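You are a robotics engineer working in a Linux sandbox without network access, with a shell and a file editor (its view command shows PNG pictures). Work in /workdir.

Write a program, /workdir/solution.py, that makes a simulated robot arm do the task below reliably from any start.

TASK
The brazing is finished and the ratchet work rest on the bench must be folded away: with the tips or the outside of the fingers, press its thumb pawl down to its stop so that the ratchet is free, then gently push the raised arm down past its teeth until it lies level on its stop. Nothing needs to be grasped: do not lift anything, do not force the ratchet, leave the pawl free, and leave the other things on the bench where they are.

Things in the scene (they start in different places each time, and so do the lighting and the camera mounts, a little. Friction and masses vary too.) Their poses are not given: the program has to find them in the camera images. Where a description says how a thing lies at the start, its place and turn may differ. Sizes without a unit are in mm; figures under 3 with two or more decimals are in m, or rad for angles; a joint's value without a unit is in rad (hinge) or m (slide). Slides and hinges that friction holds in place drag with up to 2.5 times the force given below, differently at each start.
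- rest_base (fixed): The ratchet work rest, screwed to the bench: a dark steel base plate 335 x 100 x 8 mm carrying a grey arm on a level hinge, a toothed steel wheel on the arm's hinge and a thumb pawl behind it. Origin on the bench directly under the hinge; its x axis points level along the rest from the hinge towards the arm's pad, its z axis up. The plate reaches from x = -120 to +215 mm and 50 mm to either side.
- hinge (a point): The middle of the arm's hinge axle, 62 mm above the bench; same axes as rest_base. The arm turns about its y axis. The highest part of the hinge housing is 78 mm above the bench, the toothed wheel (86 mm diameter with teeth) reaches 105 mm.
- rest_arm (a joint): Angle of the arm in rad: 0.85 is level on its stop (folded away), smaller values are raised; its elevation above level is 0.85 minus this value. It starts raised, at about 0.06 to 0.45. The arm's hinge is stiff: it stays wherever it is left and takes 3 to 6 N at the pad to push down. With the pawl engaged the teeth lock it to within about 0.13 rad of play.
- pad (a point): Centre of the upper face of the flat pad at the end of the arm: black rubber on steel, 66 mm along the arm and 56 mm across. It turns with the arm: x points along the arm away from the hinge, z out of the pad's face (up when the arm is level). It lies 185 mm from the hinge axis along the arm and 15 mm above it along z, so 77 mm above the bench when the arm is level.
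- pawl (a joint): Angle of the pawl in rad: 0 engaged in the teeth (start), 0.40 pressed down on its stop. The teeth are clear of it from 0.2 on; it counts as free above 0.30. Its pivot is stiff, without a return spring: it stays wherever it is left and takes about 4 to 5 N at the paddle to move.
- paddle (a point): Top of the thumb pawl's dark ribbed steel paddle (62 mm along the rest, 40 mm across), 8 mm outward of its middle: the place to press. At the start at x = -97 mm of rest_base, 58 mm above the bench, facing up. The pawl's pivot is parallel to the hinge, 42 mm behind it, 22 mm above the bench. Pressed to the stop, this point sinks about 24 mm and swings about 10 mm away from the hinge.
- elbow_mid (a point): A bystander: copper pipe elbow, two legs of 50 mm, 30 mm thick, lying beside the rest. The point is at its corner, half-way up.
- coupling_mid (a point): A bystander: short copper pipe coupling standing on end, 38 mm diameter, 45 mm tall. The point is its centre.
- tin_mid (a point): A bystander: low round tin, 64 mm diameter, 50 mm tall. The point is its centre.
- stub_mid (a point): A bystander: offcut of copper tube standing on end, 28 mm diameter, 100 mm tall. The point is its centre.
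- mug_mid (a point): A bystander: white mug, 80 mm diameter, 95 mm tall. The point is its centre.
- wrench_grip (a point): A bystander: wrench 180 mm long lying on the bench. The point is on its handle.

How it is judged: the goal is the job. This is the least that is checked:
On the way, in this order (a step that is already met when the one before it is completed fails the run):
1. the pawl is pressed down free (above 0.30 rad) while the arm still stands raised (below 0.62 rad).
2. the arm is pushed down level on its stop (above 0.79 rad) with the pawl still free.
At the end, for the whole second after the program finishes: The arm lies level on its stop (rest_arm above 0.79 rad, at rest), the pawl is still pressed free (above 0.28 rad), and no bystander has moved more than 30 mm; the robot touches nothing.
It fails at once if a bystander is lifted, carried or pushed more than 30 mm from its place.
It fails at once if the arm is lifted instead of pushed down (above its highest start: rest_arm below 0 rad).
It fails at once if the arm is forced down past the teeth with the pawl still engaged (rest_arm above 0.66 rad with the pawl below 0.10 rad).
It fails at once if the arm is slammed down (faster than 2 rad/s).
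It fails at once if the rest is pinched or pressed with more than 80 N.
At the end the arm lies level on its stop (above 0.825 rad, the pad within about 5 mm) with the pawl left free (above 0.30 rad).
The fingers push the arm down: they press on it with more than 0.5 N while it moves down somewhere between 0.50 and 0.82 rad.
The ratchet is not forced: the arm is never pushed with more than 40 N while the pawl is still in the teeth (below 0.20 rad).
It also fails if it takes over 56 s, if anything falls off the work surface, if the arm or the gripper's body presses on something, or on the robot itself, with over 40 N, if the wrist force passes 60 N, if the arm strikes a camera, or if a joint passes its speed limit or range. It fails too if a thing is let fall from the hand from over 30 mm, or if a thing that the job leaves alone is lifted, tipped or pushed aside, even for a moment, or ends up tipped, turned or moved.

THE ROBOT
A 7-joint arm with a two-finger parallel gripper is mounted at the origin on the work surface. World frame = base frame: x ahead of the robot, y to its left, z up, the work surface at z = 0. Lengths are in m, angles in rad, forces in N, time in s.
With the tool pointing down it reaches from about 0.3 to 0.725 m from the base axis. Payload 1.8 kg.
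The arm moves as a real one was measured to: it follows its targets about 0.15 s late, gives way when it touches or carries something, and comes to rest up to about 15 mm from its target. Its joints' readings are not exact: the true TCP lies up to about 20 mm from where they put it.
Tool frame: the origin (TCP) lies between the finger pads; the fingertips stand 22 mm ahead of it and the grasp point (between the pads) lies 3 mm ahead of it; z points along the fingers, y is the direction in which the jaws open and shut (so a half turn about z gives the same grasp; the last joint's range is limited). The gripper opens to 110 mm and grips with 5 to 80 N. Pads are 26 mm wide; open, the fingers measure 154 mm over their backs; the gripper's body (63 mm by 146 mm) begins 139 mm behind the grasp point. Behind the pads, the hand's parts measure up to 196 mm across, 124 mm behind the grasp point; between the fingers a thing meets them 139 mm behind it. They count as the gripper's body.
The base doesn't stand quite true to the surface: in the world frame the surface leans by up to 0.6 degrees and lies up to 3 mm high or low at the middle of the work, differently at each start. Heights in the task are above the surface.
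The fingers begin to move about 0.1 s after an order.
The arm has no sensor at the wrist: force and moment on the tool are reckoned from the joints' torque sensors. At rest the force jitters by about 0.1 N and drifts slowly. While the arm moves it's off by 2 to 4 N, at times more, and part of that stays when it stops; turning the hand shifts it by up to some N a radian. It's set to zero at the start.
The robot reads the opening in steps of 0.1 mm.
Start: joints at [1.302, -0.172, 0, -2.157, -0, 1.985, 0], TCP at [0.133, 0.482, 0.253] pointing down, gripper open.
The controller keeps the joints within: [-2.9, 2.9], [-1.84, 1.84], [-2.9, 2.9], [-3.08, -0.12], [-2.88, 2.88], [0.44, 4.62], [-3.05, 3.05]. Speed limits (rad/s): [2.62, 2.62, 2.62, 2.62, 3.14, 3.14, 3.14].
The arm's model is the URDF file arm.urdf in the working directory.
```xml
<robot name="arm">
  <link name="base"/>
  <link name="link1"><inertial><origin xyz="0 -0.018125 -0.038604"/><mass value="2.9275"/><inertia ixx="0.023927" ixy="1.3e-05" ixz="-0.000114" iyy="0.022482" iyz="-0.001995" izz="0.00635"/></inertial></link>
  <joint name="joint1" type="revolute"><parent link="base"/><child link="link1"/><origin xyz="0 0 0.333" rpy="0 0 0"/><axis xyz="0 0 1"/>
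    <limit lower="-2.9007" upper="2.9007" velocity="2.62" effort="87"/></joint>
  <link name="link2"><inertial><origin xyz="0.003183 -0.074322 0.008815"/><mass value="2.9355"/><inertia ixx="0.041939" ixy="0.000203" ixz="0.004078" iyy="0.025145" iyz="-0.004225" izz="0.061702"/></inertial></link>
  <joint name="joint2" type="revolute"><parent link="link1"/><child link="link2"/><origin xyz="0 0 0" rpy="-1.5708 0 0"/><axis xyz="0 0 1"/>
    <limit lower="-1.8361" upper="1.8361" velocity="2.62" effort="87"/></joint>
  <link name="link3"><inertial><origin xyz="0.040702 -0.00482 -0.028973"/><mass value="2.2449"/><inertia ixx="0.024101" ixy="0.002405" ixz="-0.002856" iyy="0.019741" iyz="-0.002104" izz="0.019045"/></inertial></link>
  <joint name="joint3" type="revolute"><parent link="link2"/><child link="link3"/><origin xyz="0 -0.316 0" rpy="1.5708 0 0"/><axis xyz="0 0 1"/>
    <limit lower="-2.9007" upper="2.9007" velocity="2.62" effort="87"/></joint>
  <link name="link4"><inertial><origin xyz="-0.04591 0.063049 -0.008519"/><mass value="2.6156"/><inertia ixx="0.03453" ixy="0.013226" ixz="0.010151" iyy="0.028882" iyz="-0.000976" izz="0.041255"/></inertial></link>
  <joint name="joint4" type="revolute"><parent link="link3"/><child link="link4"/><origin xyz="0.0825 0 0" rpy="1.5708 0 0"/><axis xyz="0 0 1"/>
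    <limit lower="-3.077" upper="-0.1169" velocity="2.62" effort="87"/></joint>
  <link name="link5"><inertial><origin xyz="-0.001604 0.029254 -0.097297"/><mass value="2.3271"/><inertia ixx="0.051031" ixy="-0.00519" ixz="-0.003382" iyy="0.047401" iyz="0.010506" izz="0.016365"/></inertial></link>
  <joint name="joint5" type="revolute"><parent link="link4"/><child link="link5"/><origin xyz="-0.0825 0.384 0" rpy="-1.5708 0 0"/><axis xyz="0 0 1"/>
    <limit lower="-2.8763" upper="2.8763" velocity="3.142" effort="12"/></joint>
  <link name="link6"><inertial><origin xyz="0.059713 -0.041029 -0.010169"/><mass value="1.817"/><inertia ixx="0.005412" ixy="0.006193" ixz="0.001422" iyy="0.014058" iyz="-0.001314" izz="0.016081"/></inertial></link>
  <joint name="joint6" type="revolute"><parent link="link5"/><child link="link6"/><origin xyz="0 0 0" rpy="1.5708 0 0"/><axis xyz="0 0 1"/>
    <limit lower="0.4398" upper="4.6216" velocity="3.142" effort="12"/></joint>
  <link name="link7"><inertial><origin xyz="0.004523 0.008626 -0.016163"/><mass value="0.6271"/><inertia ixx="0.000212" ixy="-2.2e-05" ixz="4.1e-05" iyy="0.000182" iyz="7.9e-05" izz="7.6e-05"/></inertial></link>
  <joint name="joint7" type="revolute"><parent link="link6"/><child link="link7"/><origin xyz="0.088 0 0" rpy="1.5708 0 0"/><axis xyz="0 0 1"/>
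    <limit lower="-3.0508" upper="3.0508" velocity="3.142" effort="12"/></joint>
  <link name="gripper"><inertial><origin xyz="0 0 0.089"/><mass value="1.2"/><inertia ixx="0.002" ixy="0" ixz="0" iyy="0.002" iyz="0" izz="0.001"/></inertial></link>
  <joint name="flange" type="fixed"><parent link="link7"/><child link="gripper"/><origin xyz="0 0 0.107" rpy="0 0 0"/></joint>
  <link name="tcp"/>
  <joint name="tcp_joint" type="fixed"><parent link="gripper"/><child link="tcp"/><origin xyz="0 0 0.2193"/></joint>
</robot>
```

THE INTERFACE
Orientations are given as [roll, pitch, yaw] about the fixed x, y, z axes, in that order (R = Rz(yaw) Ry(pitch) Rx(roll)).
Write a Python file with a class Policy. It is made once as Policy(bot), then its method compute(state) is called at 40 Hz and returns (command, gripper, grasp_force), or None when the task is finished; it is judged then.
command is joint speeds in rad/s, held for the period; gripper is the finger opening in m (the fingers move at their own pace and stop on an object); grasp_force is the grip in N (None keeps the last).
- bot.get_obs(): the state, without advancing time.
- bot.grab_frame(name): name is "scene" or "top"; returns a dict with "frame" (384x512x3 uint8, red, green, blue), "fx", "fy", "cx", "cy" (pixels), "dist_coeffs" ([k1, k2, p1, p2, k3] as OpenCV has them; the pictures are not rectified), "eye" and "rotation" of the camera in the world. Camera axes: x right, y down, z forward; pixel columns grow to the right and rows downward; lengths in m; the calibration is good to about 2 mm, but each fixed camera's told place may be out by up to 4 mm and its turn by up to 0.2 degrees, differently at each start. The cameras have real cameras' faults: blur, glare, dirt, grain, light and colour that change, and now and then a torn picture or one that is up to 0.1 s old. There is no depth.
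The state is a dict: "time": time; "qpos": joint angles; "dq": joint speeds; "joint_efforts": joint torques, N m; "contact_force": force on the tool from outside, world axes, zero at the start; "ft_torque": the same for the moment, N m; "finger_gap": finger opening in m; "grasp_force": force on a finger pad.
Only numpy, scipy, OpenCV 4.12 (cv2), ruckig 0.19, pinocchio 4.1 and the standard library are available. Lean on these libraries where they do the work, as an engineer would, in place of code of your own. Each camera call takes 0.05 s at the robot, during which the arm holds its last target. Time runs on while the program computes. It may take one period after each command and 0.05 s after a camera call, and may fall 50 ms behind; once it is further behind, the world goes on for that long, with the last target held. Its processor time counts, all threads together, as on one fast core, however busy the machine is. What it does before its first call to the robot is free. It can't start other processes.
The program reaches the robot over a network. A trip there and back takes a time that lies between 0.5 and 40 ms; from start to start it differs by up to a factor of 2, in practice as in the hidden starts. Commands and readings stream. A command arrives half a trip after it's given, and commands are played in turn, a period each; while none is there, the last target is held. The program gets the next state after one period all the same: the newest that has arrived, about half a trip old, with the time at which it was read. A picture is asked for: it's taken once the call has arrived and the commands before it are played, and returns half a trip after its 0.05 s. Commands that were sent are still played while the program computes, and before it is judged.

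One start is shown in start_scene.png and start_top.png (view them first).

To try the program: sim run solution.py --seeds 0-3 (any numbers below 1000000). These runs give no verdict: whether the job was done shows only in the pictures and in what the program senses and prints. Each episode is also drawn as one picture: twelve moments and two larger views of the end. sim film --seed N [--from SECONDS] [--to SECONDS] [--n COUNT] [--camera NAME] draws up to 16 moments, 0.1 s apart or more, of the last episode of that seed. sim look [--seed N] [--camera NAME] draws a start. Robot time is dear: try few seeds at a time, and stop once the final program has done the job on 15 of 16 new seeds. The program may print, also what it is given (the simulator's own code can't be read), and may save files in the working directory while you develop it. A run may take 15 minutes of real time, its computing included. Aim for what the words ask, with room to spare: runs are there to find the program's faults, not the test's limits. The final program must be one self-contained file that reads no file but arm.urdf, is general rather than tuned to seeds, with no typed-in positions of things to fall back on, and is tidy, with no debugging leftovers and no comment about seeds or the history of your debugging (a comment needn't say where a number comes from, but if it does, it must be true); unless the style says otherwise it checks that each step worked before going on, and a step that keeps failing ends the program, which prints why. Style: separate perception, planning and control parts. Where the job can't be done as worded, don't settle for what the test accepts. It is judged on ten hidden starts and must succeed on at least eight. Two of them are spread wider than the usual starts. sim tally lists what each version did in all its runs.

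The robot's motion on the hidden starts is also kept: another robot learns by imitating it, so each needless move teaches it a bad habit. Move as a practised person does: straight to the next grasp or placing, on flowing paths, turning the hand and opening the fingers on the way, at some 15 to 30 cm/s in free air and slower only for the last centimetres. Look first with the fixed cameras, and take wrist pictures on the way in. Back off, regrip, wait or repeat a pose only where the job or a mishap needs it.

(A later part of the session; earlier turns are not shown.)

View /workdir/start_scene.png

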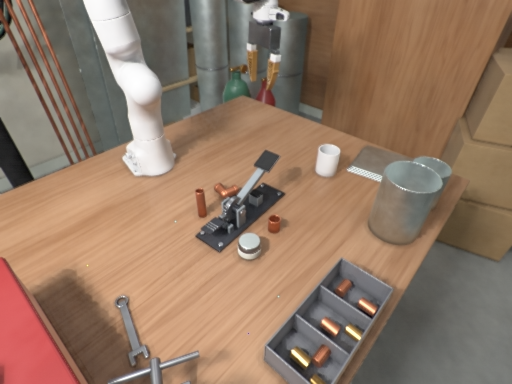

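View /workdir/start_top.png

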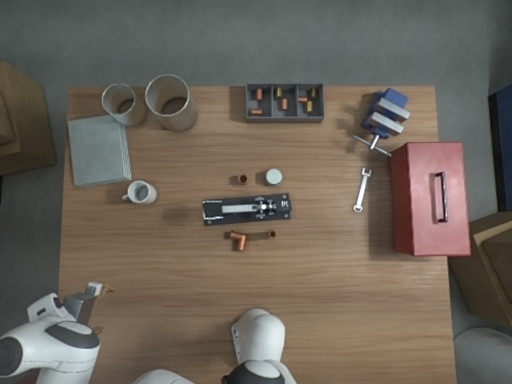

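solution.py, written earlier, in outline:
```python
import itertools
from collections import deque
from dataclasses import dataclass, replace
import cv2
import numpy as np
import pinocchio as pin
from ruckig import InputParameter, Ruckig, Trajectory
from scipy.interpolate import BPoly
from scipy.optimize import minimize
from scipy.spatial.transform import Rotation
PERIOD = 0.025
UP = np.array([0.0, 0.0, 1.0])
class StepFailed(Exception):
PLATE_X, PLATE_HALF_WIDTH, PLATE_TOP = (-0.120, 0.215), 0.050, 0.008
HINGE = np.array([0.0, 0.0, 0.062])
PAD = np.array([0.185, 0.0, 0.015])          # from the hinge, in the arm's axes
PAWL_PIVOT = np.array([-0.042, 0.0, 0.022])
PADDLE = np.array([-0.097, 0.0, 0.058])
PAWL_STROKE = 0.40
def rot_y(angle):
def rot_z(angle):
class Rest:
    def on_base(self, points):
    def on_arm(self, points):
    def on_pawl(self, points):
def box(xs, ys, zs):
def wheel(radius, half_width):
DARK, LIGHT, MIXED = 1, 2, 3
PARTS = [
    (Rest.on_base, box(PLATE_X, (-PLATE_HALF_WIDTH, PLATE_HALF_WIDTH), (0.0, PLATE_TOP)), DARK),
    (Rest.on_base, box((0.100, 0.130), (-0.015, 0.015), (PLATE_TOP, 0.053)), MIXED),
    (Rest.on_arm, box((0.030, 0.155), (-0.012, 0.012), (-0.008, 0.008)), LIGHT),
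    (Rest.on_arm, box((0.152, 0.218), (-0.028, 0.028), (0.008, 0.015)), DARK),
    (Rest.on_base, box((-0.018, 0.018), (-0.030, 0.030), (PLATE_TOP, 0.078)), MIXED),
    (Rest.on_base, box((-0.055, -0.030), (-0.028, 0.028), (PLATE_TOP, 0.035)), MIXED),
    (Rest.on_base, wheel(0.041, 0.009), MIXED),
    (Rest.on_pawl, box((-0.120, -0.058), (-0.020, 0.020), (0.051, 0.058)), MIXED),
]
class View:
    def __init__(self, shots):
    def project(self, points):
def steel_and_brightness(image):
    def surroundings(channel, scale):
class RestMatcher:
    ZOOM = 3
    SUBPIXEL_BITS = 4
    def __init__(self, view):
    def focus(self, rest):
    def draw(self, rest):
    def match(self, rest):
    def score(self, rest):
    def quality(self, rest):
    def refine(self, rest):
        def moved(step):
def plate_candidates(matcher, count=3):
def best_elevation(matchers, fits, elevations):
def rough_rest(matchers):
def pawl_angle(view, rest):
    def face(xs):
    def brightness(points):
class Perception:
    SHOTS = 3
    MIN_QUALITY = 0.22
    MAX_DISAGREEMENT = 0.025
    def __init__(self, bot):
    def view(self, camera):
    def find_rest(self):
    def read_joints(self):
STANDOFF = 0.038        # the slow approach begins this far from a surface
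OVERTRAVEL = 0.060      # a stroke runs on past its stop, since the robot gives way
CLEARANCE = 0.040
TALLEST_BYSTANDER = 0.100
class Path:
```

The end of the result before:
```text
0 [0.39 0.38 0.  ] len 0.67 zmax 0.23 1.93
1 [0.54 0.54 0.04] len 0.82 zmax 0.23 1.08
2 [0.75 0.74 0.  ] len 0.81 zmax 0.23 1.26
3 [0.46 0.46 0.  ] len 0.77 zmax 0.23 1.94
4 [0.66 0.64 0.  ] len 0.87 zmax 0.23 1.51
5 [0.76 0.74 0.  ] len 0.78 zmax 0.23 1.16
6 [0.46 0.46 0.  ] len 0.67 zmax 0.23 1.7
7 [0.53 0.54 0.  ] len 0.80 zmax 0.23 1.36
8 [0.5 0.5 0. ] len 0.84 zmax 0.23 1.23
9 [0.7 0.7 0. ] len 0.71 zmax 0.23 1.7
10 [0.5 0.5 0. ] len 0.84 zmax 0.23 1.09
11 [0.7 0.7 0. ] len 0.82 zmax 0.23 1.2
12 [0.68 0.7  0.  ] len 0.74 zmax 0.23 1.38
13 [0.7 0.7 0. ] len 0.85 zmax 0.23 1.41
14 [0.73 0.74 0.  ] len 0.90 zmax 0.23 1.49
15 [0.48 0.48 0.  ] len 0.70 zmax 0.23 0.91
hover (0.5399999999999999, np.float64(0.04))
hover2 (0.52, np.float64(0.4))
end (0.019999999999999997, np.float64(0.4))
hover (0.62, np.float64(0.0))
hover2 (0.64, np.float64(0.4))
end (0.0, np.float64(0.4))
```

```bash
cd /workdir; sim run dev.py --seeds 1-3; sim run dev.py --seeds 9
```

```text
seed 1: ran (12.27 s, 0.16 s of it while the program computed)
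  peaks (forces smoothed over 0.04 s; joint_speed as a share of its limit): {'wrist_N': 25.71, 'joint_speed': 0.33}
  printed:
    rest [0.445 0.042 1.936 0.364 0.   ]
    4.56 approach True tip [-98.  -2.  65.] F [-1.5  1.8  5.1] trim [8. 2. 0.]
    5.36 push Push(stopped=True, travel=np.float64(0.021402207257847233)) tip [-109.   -1.   47.] F [-0.1  3.5 21.4] trim [8. 2. 0.]
    7.86 approach True tip [164.   4. 166.] F [-1.7  0.6  2.8] trim [5. 1. 0.]
    9.53 push Push(stopped=True, travel=np.float64(0.08612407412105814)) tip [188.   2.  84.] F [ 1.5  4.3 15.4] trim [5. 1. 0.]
    joints [-0.04  0.4 ]
    The arm lies level on its stop and the pawl is free.
seed 2: ran (13.81 s, 0.17 s of it while the program computed)
  peaks (forces smoothed over 0.04 s; joint_speed as a share of its limit): {'wrist_N': 26.89, 'joint_speed': 0.24}
  printed:
    rest [ 0.621 -0.049  1.267  0.747  0.   ]
    5.16 approach True tip [-95.  -2.  65.] F [-1.4  1.8  7.5] trim [ 8. -0.  1.]
    6.06 push Push(stopped=True, travel=np.float64(0.02266216668746161)) tip [-106.   -2.   46.] F [-2.3  5.2 21.5] trim [ 8. -0.  1.]
    8.46 approach True tip [120.   4. 214.] F [-2.2 -1.3  2.5] trim [ 5.  0. -2.]
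    11.03 push Push(stopped=True, travel=np.float64(0.1419086937899122)) tip [183.   1.  86.] F [-2.8  2.  15.1] trim [ 5.  0. -2.]
    joints [0.  0.4]
    The arm lies level on its stop and the pawl is free.
seed 3: ran (13.22 s, 0.16 s of it while the program computed)
  peaks (forces smoothed over 0.04 s; joint_speed as a share of its limit): {'wrist_N': 28.41, 'joint_speed': 0.32}
  printed:
    rest [ 0.483 -0.041  1.936  0.464  0.   ]
    4.99 approach True tip [-98.  -2.  63.] F [0.4 2.  7.8] trim [9. 1. 0.]
    6.02 push Push(stopped=True, travel=np.float64(0.024372095296989395)) tip [-110.   -3.   42.] F [-0.1  1.9 25. ] trim [9. 1. 0.]
    8.54 approach True tip [155.   4. 176.] F [-2.3  1.3  1.8] trim [5. 1. 2.]
    10.47 push Push(stopped=True, travel=np.float64(0.10107245366834082)) tip [188.   1.  80.] F [ 1.4  3.8 16.6] trim [5. 1. 2.]
    joints [-0.02  0.36]
    The arm lies level on its stop and the pawl is free.
seed 1 drawn, picture: /workdir/pics/film_21_1.png
seed 2 drawn, picture: /workdir/pics/film_21_2.png
seed 3 drawn, picture: /workdir/pics/film_21_3.png
3 run
seed 9: ran (13.24 s, 0.17 s of it while the program computed)
  peaks (forces smoothed over 0.04 s; joint_speed as a share of its limit): {'wrist_N': 26.02, 'joint_speed': 0.28}
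  printed:
    rest [0.495 0.025 1.703 0.711 0.   ]
    4.68 approach True tip [-97.  -2.  65.] F [-2.2  1.6  6.4] trim [8. 2. 0.]
    5.53 push Push(stopped=True, travel=np.float64(0.022409593178412627)) tip [-109.   -2.   45.] F [-0.9  4.5 20.4] trim [8. 2. 0.]
    7.93 approach True tip [123.   8. 214.] F [-2.5  0.4  1.3] trim [1. 1. 0.]
    10.51 push Push(stopped=True, travel=np.float64(0.14512182024621975)) tip [186.   6.  83.] F [ 0.   4.4 15. ] trim [1. 1. 0.]
    joints [-0.02  0.4 ]
    The arm lies level on its stop and the pawl is free.
seed 9 drawn, picture: /workdir/pics/film_22_9.png
1 run
```

```bash
cd /workdir; cat > lm.py <<'E'
import sys,glob,pickle,numpy as np
from solution import *
np.set_printoptions(precision=1,suppress=True,linewidth=200)
log,views,rest,sc=pickle.load(open(sorted(glob.glob('logs/m*'))[int(sys.argv[1])],'rb'))
r=Rest(**rest); R=rot_z(r.yaw); o=np.array([r.x,r.y,0])
for l in log[::int(sys.argv[2])]:
    print('%.2f %-8s'%(l['time'],l['ph']),'ref',1e3*(l['ref']-o)@R,'tip',1e3*(l['tip']-o)@R,'F',l['contact_force']@R,'f0',l['f0']@R, '%.4f'%l['finger_gap'])
E
python3 lm.py -1 3 | tail -n +32; sim film --seed 9 --from 4.2 --to 11.5 --n 12
```

View /workdir/pics/film_22_9.png

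```text
2.91 travel   ref [ 19.4  58.2 178.8] tip [ 65.1  91.6 191. ] F [ 2.4 -0.4 -0.2] f0 [ 1.3  0.3 -0.8] 0.0221
2.98 travel   ref [  2.1  49.6 173.5] tip [ 46.3  82.7 187.4] F [ 1.3  0.  -0.7] f0 [ 1.4  0.2 -0.8] 0.0221
3.06 travel   ref [-15.1  41.  167.5] tip [ 27.6  73.9 183.6] F [ 0.9  0.4 -0.5] f0 [ 1.4  0.2 -0.7] 0.0221
3.13 travel   ref [-32.   32.5 160.7] tip [  9.7  65.4 179.2] F [ 1.6 -0.3 -1.2] f0 [ 1.4  0.2 -0.8] 0.0221
3.21 travel   ref [-48.5  24.2 152.9] tip [ -7.7  57.1 173.9] F [ 1.9 -1.1 -1.4] f0 [ 1.5 -0.1 -0.9] 0.0221
3.28 travel   ref [-64.   16.5 143.8] tip [-24.9  49.  167.9] F [ 1.4  0.2 -1.3] f0 [ 1.6 -0.1 -1. ] 0.0221
3.36 travel   ref [-77.2   9.9 133.7] tip [-41.6  41.1 161. ] F [ 0.4  0.9 -1. ] f0 [ 1.3  0.1 -1.1] 0.0221
3.43 travel   ref [-86.9   5.1 123.5] tip [-57.5  33.3 153. ] F [ 0.1  0.1 -1. ] f0 [ 1.   0.1 -1.1] 0.0221
3.51 travel   ref [-92.8   2.1 114. ] tip [-72.   26.2 143.6] F [ 0.4 -0.7 -0.1] f0 [ 0.8  0.  -1. ] 0.0221
3.58 travel   ref [-95.7   0.7 106.3] tip [-84.   20.1 132.8] F [ 0.  -0.9 -0.4] f0 [ 0.7 -0.2 -0.9] 0.0221
3.66 travel   ref [-96.7   0.2 100.9] tip [-92.2  14.9 121.3] F [ 0.4 -0.5 -0.6] f0 [ 0.6 -0.3 -0.8] 0.0221
3.73 travel   ref [-97.    0.   97.1] tip [-96.1  10.4 110.5] F [-0.9 -0.2 -1.5] f0 [ 0.3 -0.2 -0.9] 0.0221
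3.81 approach ref [-97.   -0.   93.8] tip [-96.7   6.8 101.6] F [-0.2 -0.6 -2.8] f0 [ 0.2 -0.3 -1.2] 0.0221
3.88 approach ref [-97.   -0.   90.4] tip [-95.6   3.9  95.7] F [-0.1 -1.  -2.3] f0 [ 0.  -0.4 -1.4] 0.0221
3.96 approach ref [-97.  -0.  87.] tip [-94.5   1.8  92.4] F [ 0.4 -0.8 -1.6] f0 [ 0.1 -0.5 -1.5] 0.0221
4.03 approach ref [-97.   -0.   83.6] tip [-94.1   0.6  90.5] F [ 1.3 -0.9 -1.1] f0 [ 0.3 -0.6 -1.5] 0.0221
4.11 approach ref [-97.   -0.   80.2] tip [-94.6   0.3  88.9] F [ 1.5 -0.9 -1.6] f0 [ 0.6 -0.7 -1.5] 0.0221
4.18 approach ref [-97.   -0.   76.9] tip [-95.4   0.   86.9] F [ 1.4 -0.5 -1.5] f0 [ 0.7 -0.7 -1.5] 0.0221
4.26 approach ref [-97.   -0.   73.5] tip [-96.2  -0.2  84.3] F [ 1.2 -0.5 -0.9] f0 [ 0.8 -0.6 -1.4] 0.0221
4.33 approach ref [-97.   -0.   70.1] tip [-96.8  -0.5  81. ] F [ 1.4 -0.1 -0.5] f0 [ 1.  -0.5 -1.2] 0.0221
4.41 approach ref [-97.   -0.   66.8] tip [-97.1  -0.9  77.3] F [ 2.   0.3 -0.7] f0 [ 1.1 -0.4 -1.1] 0.0221
4.48 approach ref [-97.   -0.   63.4] tip [-97.2  -1.3  73.5] F [ 1.9  0.4 -1. ] f0 [ 1.3 -0.2 -1. ] 0.0221
4.56 approach ref [-97.  -0.  60.] tip [-97.2  -1.7  70. ] F [ 1.4  0.  -0.1] f0 [ 1.3 -0.2 -0.9] 0.0221
4.63 approach ref [-97.   -0.   56.6] tip [-97.2  -2.   66.6] F [ 1.   0.  -0.1] f0 [ 1.3 -0.1 -0.7] 0.0221
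4.71 push     ref [-98.2  -0.   53.6] tip [-97.8  -2.3  64.4] F [-0.8  1.7  5.3] f0 [ 1.3 -0.1 -0.7] 0.0221
4.78 push     ref [-99.9  -0.   50.7] tip [-98.8  -2.1  63.5] F [0.5 0.9 4.9] f0 [ 1.3 -0.1 -0.7] 0.0221
4.86 push     ref [-101.4    0.    47.7] tip [-99.2  -2.2  62.3] F [-0.5  1.3  6.3] f0 [ 1.3 -0.1 -0.7] 0.0221
4.93 push     ref [-102.8   -0.    44.6] tip [-100.7   -2.1   60.7] F [0.5 0.9 6.2] f0 [ 1.3 -0.1 -0.7] 0.0221
5.01 push     ref [-104.     0.    41.4] tip [-102.3   -2.2   58.2] F [-0.3  1.3  6.5] f0 [ 1.3 -0.1 -0.7] 0.0221
5.08 push     ref [-105.     0.    38.2] tip [-104.3   -2.3   55.1] F [-0.2  1.1  6. ] f0 [ 1.3 -0.1 -0.7] 0.0221
5.16 push     ref [-105.9   -0.    34.9] tip [-106.2   -2.3   51.7] F [-1.   1.3  5.4] f0 [ 1.3 -0.1 -0.7] 0.0221
5.23 push     ref [-106.6   -0.    31.6] tip [-107.8   -2.4   48. ] F [-1.   1.1  5.5] f0 [ 1.3 -0.1 -0.7] 0.0221
5.31 push     ref [-106.7   -0.    28.3] tip [-108.7   -2.4   45.6] F [ 1.   3.9 17.6] f0 [ 1.3 -0.1 -0.7] 0.0221
5.38 push     ref [-106.7   -0.    24.9] tip [-108.7   -2.6   45.8] F [ 0.4  4.7 15.7] f0 [ 1.3 -0.1 -0.7] 0.0221
5.46 push     ref [-106.7   -0.    21.5] tip [-108.7   -2.4   45.7] F [ 0.4  3.7 16.8] f0 [ 1.3 -0.1 -0.7] 0.0221
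5.53 travel   ref [-106.7   -0.    19.3] tip [-108.6   -2.4   45.4] F [ 0.4  4.4 19.7] f0 [1.2 0.3 0.9] 0.0221
5.61 travel   ref [-106.7   -0.    19.8] tip [-108.6   -2.3   45. ] F [ 0.8  5.2 23.2] f0 [1.1 1.3 5.6] 0.0221
5.68 travel   ref [-106.7   -0.    21.9] tip [-108.6   -2.4   44.8] F [ 0.8  5.6 25.3] f0 [1.  2.2 9.8] 0.0221
5.76 travel   ref [-106.7   -0.    26.9] tip [-108.6   -2.3   44.8] F [ 0.9  5.6 25.3] f0 [ 1.   3.  13.3] 0.0221
5.83 travel   ref [-106.7   -0.    35.1] tip [-108.6   -2.4   44.8] F [ 0.8  5.6 25.1] f0 [ 1.   3.6 15.9] 0.0221
5.91 travel   ref [-106.7   -0.    46.7] tip [-108.7   -2.6   45.2] F [ 0.8  5.9 20.1] f0 [ 0.9  4.1 17.3] 0.0221
5.98 travel   ref [-106.2   -0.    61.6] tip [-108.8   -2.9   45.9] F [ 1.2  6.6 13.9] f0 [ 0.9  4.6 17. ] 0.0221
6.06 travel   ref [-103.8   -0.    79.2] tip [-109.1   -3.4   47.2] F [0.5 5.9 5. ] f0 [ 0.9  5.  15. ] 0.0221
6.13 travel   ref [-98.9   0.   98.1] tip [-109.6   -5.1   50.1] F [ 0.8  2.  -2.5] f0 [ 0.8  4.5 11.6] 0.0221
6.21 travel   ref [-91.5  -0.  116.8] tip [-109.2  -10.1   58.4] F [ 0.7  0.  -4.1] f0 [0.8 3.7 8.2] 0.0221
6.28 travel   ref [-82.    0.  134.5] tip [-106.7  -14.6   73.6] F [-0.6 -0.3 -4. ] f0 [0.5 2.8 5.5] 0.0221
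6.36 travel   ref [-70.7   0.  151.1] tip [-101.9  -17.6   94.3] F [-0.2 -0.2 -2.9] f0 [0.2 2.2 3.6] 0.0221
6.43 travel   ref [-57.9   0.  166.6] tip [-94.1 -18.5 117.1] F [-0.4 -0.8 -1.3] f0 [0.1 1.6 2.4] 0.0221
6.51 travel   ref [-43.8   0.  180.8] tip [-83.4 -17.8 138.7] F [ 0.4 -1.6 -0.3] f0 [0.  0.9 1.7] 0.0221
6.58 travel   ref [-28.6   0.  193.9] tip [-69.9 -16.3 157.2] F [ 1.   0.3 -0.6] f0 [0.1 0.7 1.2] 0.0221
6.66 travel   ref [-12.3   0.  205.7] tip [-54.8 -14.9 172.7] F [ 0.7 -0.4 -0.2] f0 [0.3 0.5 0.9] 0.0221
6.73 travel   ref [  4.9   0.  216. ] tip [-38.9 -13.9 185.9] F [ 0.4  0.8 -1.3] f0 [0.3 0.4 0.4] 0.0221
6.81 travel   ref [ 23.    0.  224.7] tip [-22.6 -13.6 197.4] F [ 0.   0.5 -0.7] f0 [0.3 0.4 0. ] 0.0221
6.88 travel   ref [ 41.2   0.  231.4] tip [ -5.7 -13.6 207.9] F [-0.3  0.4 -1. ] f0 [ 0.2  0.4 -0.2] 0.0221
6.96 travel   ref [ 58.3   0.  235.3] tip [ 12.1 -13.7 217.3] F [-0.5  0.2 -0.3] f0 [ 0.1  0.3 -0.3] 0.0221
7.03 travel   ref [ 72.8   0.  236.6] tip [ 30.6 -13.6 225.3] F [-0.1  1.1 -1. ] f0 [ 0.1  0.5 -0.4] 0.0221
7.11 travel   ref [ 84.1  -0.  235.7] tip [ 49.1 -13.4 231.3] F [ 0.3 -0.5 -0.4] f0 [ 0.2  0.3 -0.4] 0.0221
7.18 travel   ref [ 92.    0.  233.8] tip [ 66.1 -12.9 234.5] F [ 0.5 -1.1  0. ] f0 [ 0.3  0.1 -0.4] 0.0221
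7.26 travel   ref [ 97.6   0.  231.4] tip [ 80.  -11.5 234.9] F [ 2.3 -0.3 -2.2] f0 [ 0.6  0.  -0.6] 0.0221
7.33 approach ref [102.1  -0.  228.7] tip [ 90.   -9.5 234.5] F [ 1.7 -0.3 -1. ] f0 [ 0.9 -0.  -0.8] 0.0221
7.41 approach ref [106.4  -0.  225.7] tip [ 96.6  -7.8 233.5] F [ 1.3 -0.1 -0.7] f0 [ 0.9 -0.1 -0.8] 0.0221
7.48 approach ref [110.7   0.  222.7] tip [100.9  -5.3 231.3] F [ 0.9 -0.1 -1. ] f0 [ 1.  -0.1 -0.8] 0.0221
7.56 approach ref [114.9  -0.  219.5] tip [104.   -2.1 228.3] F [ 0.8 -0.2 -0.7] f0 [ 0.9 -0.1 -0.8] 0.0221
7.63 approach ref [118.9  -0.  216.2] tip [107.1   1.3 225. ] F [ 0.6 -0.  -1. ] f0 [ 0.9 -0.1 -0.8] 0.0221
7.71 approach ref [122.9   0.  212.7] tip [110.7   4.6 222. ] F [ 0.8 -0.6 -0.6] f0 [ 0.8 -0.2 -0.8] 0.0221
7.78 approach ref [126.8   0.  209.2] tip [114.7   7.3 219.2] F [ 0.7  0.  -0.6] f0 [ 0.8 -0.2 -0.7] 0.0221
7.86 approach ref [130.6   0.  205.6] tip [119.1   8.5 216.5] F [ 0.6  0.  -1.1] f0 [ 0.8 -0.2 -0.8] 0.0221
7.93 push     ref [134.3  -0.  201.8] tip [123.    8.4 213.6] F [-1.8  0.3  0.5] f0 [ 0.7 -0.1 -0.8] 0.0221
8.01 push     ref [137.8  -0.  198. ] tip [125.1   8.1 210.8] F [-2.1  1.2  1.7] f0 [ 0.7 -0.1 -0.8] 0.0221
8.08 push     ref [141.3   0.  194. ] tip [127.7   7.9 208. ] F [-2.5  1.4  2. ] f0 [ 0.7 -0.1 -0.8] 0.0221
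8.16 push     ref [144.7  -0.  190. ] tip [131.4   7.9 204.6] F [-2.   1.8  2.1] f0 [ 0.7 -0.1 -0.8] 0.0221
8.23 push     ref [147.9  -0.  185.8] tip [135.3   7.9 200.4] F [-1.6  1.9  1.4] f0 [ 0.7 -0.1 -0.8] 0.0221
8.31 push     ref [151.   -0.  181.6] tip [139.2   7.9 196. ] F [-1.8  1.8  1.4] f0 [ 0.7 -0.1 -0.8] 0.0221
8.38 push     ref [154.   -0.  177.3] tip [142.8   7.8 191.6] F [-1.6  2.2  1.4] f0 [ 0.7 -0.1 -0.8] 0.0221
8.46 push     ref [156.9   0.  172.9] tip [146.1   7.8 187.4] F [-1.7  2.1  1.1] f0 [ 0.7 -0.1 -0.8] 0.0221
8.53 push     ref [159.6   0.  168.4] tip [149.1   7.7 183.2] F [-1.9  2.3  1.3] f0 [ 0.7 -0.1 -0.8] 0.0221
8.61 push     ref [162.2   0.  163.9] tip [152.1   7.7 179. ] F [-0.9  2.1  1.6] f0 [ 0.7 -0.1 -0.8] 0.0221
8.68 push     ref [164.7   0.  159.3] tip [155.    7.7 174.6] F [-0.9  1.6  1.7] f0 [ 0.7 -0.1 -0.8] 0.0221
8.76 push     ref [167.1  -0.  154.6] tip [157.7   7.7 170.2] F [-0.8  1.4  1.9] f0 [ 0.7 -0.1 -0.8] 0.0221
8.83 push     ref [169.3   0.  149.8] tip [160.4   7.6 165.6] F [-0.9  1.1  2.1] f0 [ 0.7 -0.1 -0.8] 0.0221
8.91 push     ref [171.4  -0.  145. ] tip [163.    7.6 161. ] F [-1.   0.3  2. ] f0 [ 0.7 -0.1 -0.8] 0.0221
8.98 push     ref [173.3   0.  140.1] tip [165.4   7.6 156.3] F [-1.2  0.4  1.4] f0 [ 0.7 -0.1 -0.8] 0.0221
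9.06 push     ref [175.1   0.  135.2] tip [167.7   7.5 151.5] F [-1.1  1.2  1.6] f0 [ 0.7 -0.1 -0.8] 0.0221
9.13 push     ref [176.8  -0.  130.2] tip [169.8   7.5 146.8] F [-1.3  1.4  2.3] f0 [ 0.7 -0.1 -0.8] 0.0221
9.21 push     ref [178.3  -0.  125.2] tip [171.9   7.5 141.9] F [-0.9  1.1  3.2] f0 [ 0.7 -0.1 -0.8] 0.0221
9.28 push     ref [179.7   0.  120.1] tip [173.8   7.4 137. ] F [-0.9  1.1  2.7] f0 [ 0.7 -0.1 -0.8] 0.0221
9.36 push     ref [180.9  -0.  115. ] tip [175.6   7.4 132.1] F [-0.1  1.1  2.4] f0 [ 0.7 -0.1 -0.8] 0.0221
9.43 push     ref [182.    0.  109.9] tip [177.2   7.3 127.1] F [-0.3  1.1  2.4] f0 [ 0.7 -0.1 -0.8] 0.0221
9.51 push     ref [182.9  -0.  105.2] tip [178.7   7.3 122.1] F [-0.8  0.7  2.5] f0 [ 0.7 -0.1 -0.8] 0.0221
9.58 push     ref [183.6   0.  100.9] tip [180.1   7.2 117. ] F [-0.6  1.4  2.7] f0 [ 0.7 -0.1 -0.8] 0.0221
9.66 push     ref [184.1  -0.   97. ] tip [181.3   7.2 112.1] F [-0.5  1.2  2.9] f0 [ 0.7 -0.1 -0.8] 0.0221
9.73 push     ref [184.6  -0.   93.4] tip [182.3   7.  107.4] F [-0.1  1.7  3.1] f0 [ 0.7 -0.1 -0.8] 0.0221
9.81 push     ref [184.9   0.   90.1] tip [183.1   6.9 103.1] F [0.  1.6 3.1] f0 [ 0.7 -0.1 -0.8] 0.0221
9.88 push     ref [185.   0.  87.] tip [183.8   6.8  99.3] F [0.  1.2 3.3] f0 [ 0.7 -0.1 -0.8] 0.0221
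9.96 push     ref [185.   0.  84.] tip [184.3   6.6  95.9] F [0.5 1.1 2.7] f0 [ 0.7 -0.1 -0.8] 0.0221
10.03 push     ref [185.   0.  81.] tip [184.8   6.4  92.8] F [0.9 1.3 2.2] f0 [ 0.7 -0.1 -0.8] 0.0221
10.11 push     ref [185.   0.  78.] tip [185.1   6.3  90. ] F [1.  1.6 2.8] f0 [ 0.7 -0.1 -0.8] 0.0221
10.18 push     ref [185.   0.  75.] tip [185.3   6.3  87.2] F [1.3 1.2 2.9] f0 [ 0.7 -0.1 -0.8] 0.0221
10.26 push     ref [185.   0.  72.] tip [185.6   6.3  84.4] F [1.5 1.3 2.9] f0 [ 0.7 -0.1 -0.8] 0.0221
10.33 push     ref [185.   0.  69.] tip [185.7   6.   83. ] F [ 0.5  4.1 11.6] f0 [ 0.7 -0.1 -0.8] 0.0219
10.41 push     ref [185.   0.  66.] tip [185.7   6.   83. ] F [ 0.7  4.  11.7] f0 [ 0.7 -0.1 -0.8] 0.0219
10.48 push     ref [185.   0.  63.] tip [185.7   6.1  82.9] F [ 0.8  3.9 13.3] f0 [ 0.7 -0.1 -0.8] 0.0219
10.56 travel   ref [185.    0.   63.2] tip [185.7   6.1  82.5] F [ 0.6  4.7 16.6] f0 [0.7 0.9 2.8] 0.0219
10.63 travel   ref [185.    0.1  64.7] tip [185.7   6.1  82.2] F [ 0.4  5.4 19.2] f0 [0.7 1.9 6.3] 0.0219
10.71 travel   ref [185.    0.4  68.7] tip [185.7   6.1  82.2] F [ 0.3  5.5 19.4] f0 [0.6 2.7 9.2] 0.0219
10.78 travel   ref [185.1   0.9  76. ] tip [185.7   6.1  82.2] F [ 0.3  5.4 19.2] f0 [ 0.5  3.3 11.4] 0.0219
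10.86 travel   ref [185.2   1.6  86.4] tip [185.8   5.9  82.5] F [ 0.2  5.6 15.8] f0 [ 0.5  3.8 12.7] 0.0219
10.93 travel   ref [185.3   2.4  99. ] tip [185.9   5.6  83.2] F [-0.1  6.   9.4] f0 [ 0.4  4.2 12.5] 0.0219
11.01 travel   ref [185.4   3.4 112.3] tip [186.1   5.1  84.2] F [0.4 3.2 1. ] f0 [ 0.3  4.4 10.6] 0.0219
11.08 travel   ref [185.5   4.2 125.3] tip [186.6   3.4  87.2] F [ 0.4  1.3 -3. ] f0 [0.4 3.6 7.7] 0.0221
11.16 travel   ref [185.6   5.  136.6] tip [187.9  -1.   94.7] F [ 0.8  1.2 -2.8] f0 [0.4 3.1 5.3] 0.0221
11.23 travel   ref [185.6   5.6 145. ] tip [189.   -3.9 107.1] F [ 0.7 -0.1 -1.8] f0 [0.5 2.5 3.7] 0.0221
11.31 travel   ref [185.7   5.9 150.1] tip [189.7  -4.5 122.1] F [ 1.  -0.  -0.6] f0 [0.6 1.9 2.6] 0.0221
11.38 travel   ref [185.7   6.1 152.2] tip [189.8  -3.6 136.4] F [ 0.4 -0.   0.2] f0 [0.7 1.4 2. ] 0.0221
11.46 travel   ref [185.7   6.1 152.7] tip [189.5  -1.7 146.9] F [ 0.9 -0.2  0.7] f0 [0.7 1.  1.7] 0.0221
11.53 travel   ref [185.7   6.1 152.7] tip [189.    0.2 152.5] F [0.5 0.2 0. ] f0 [0.7 1.  1.6] 0.0221
11.61 travel   ref [185.7   6.1 152.7] tip [188.7   1.2 153.9] F [ 0.4  0.2 -0.3] f0 [0.7 1.  1.6] 0.0221
11.68 travel   ref [185.7   6.1 152.7] tip [188.4   1.6 153.3] F [ 0.5  0.1 -1.3] f0 [0.7 1.  1.6] 0.0221
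picture: /workdir/pics/part_0_9.png
```

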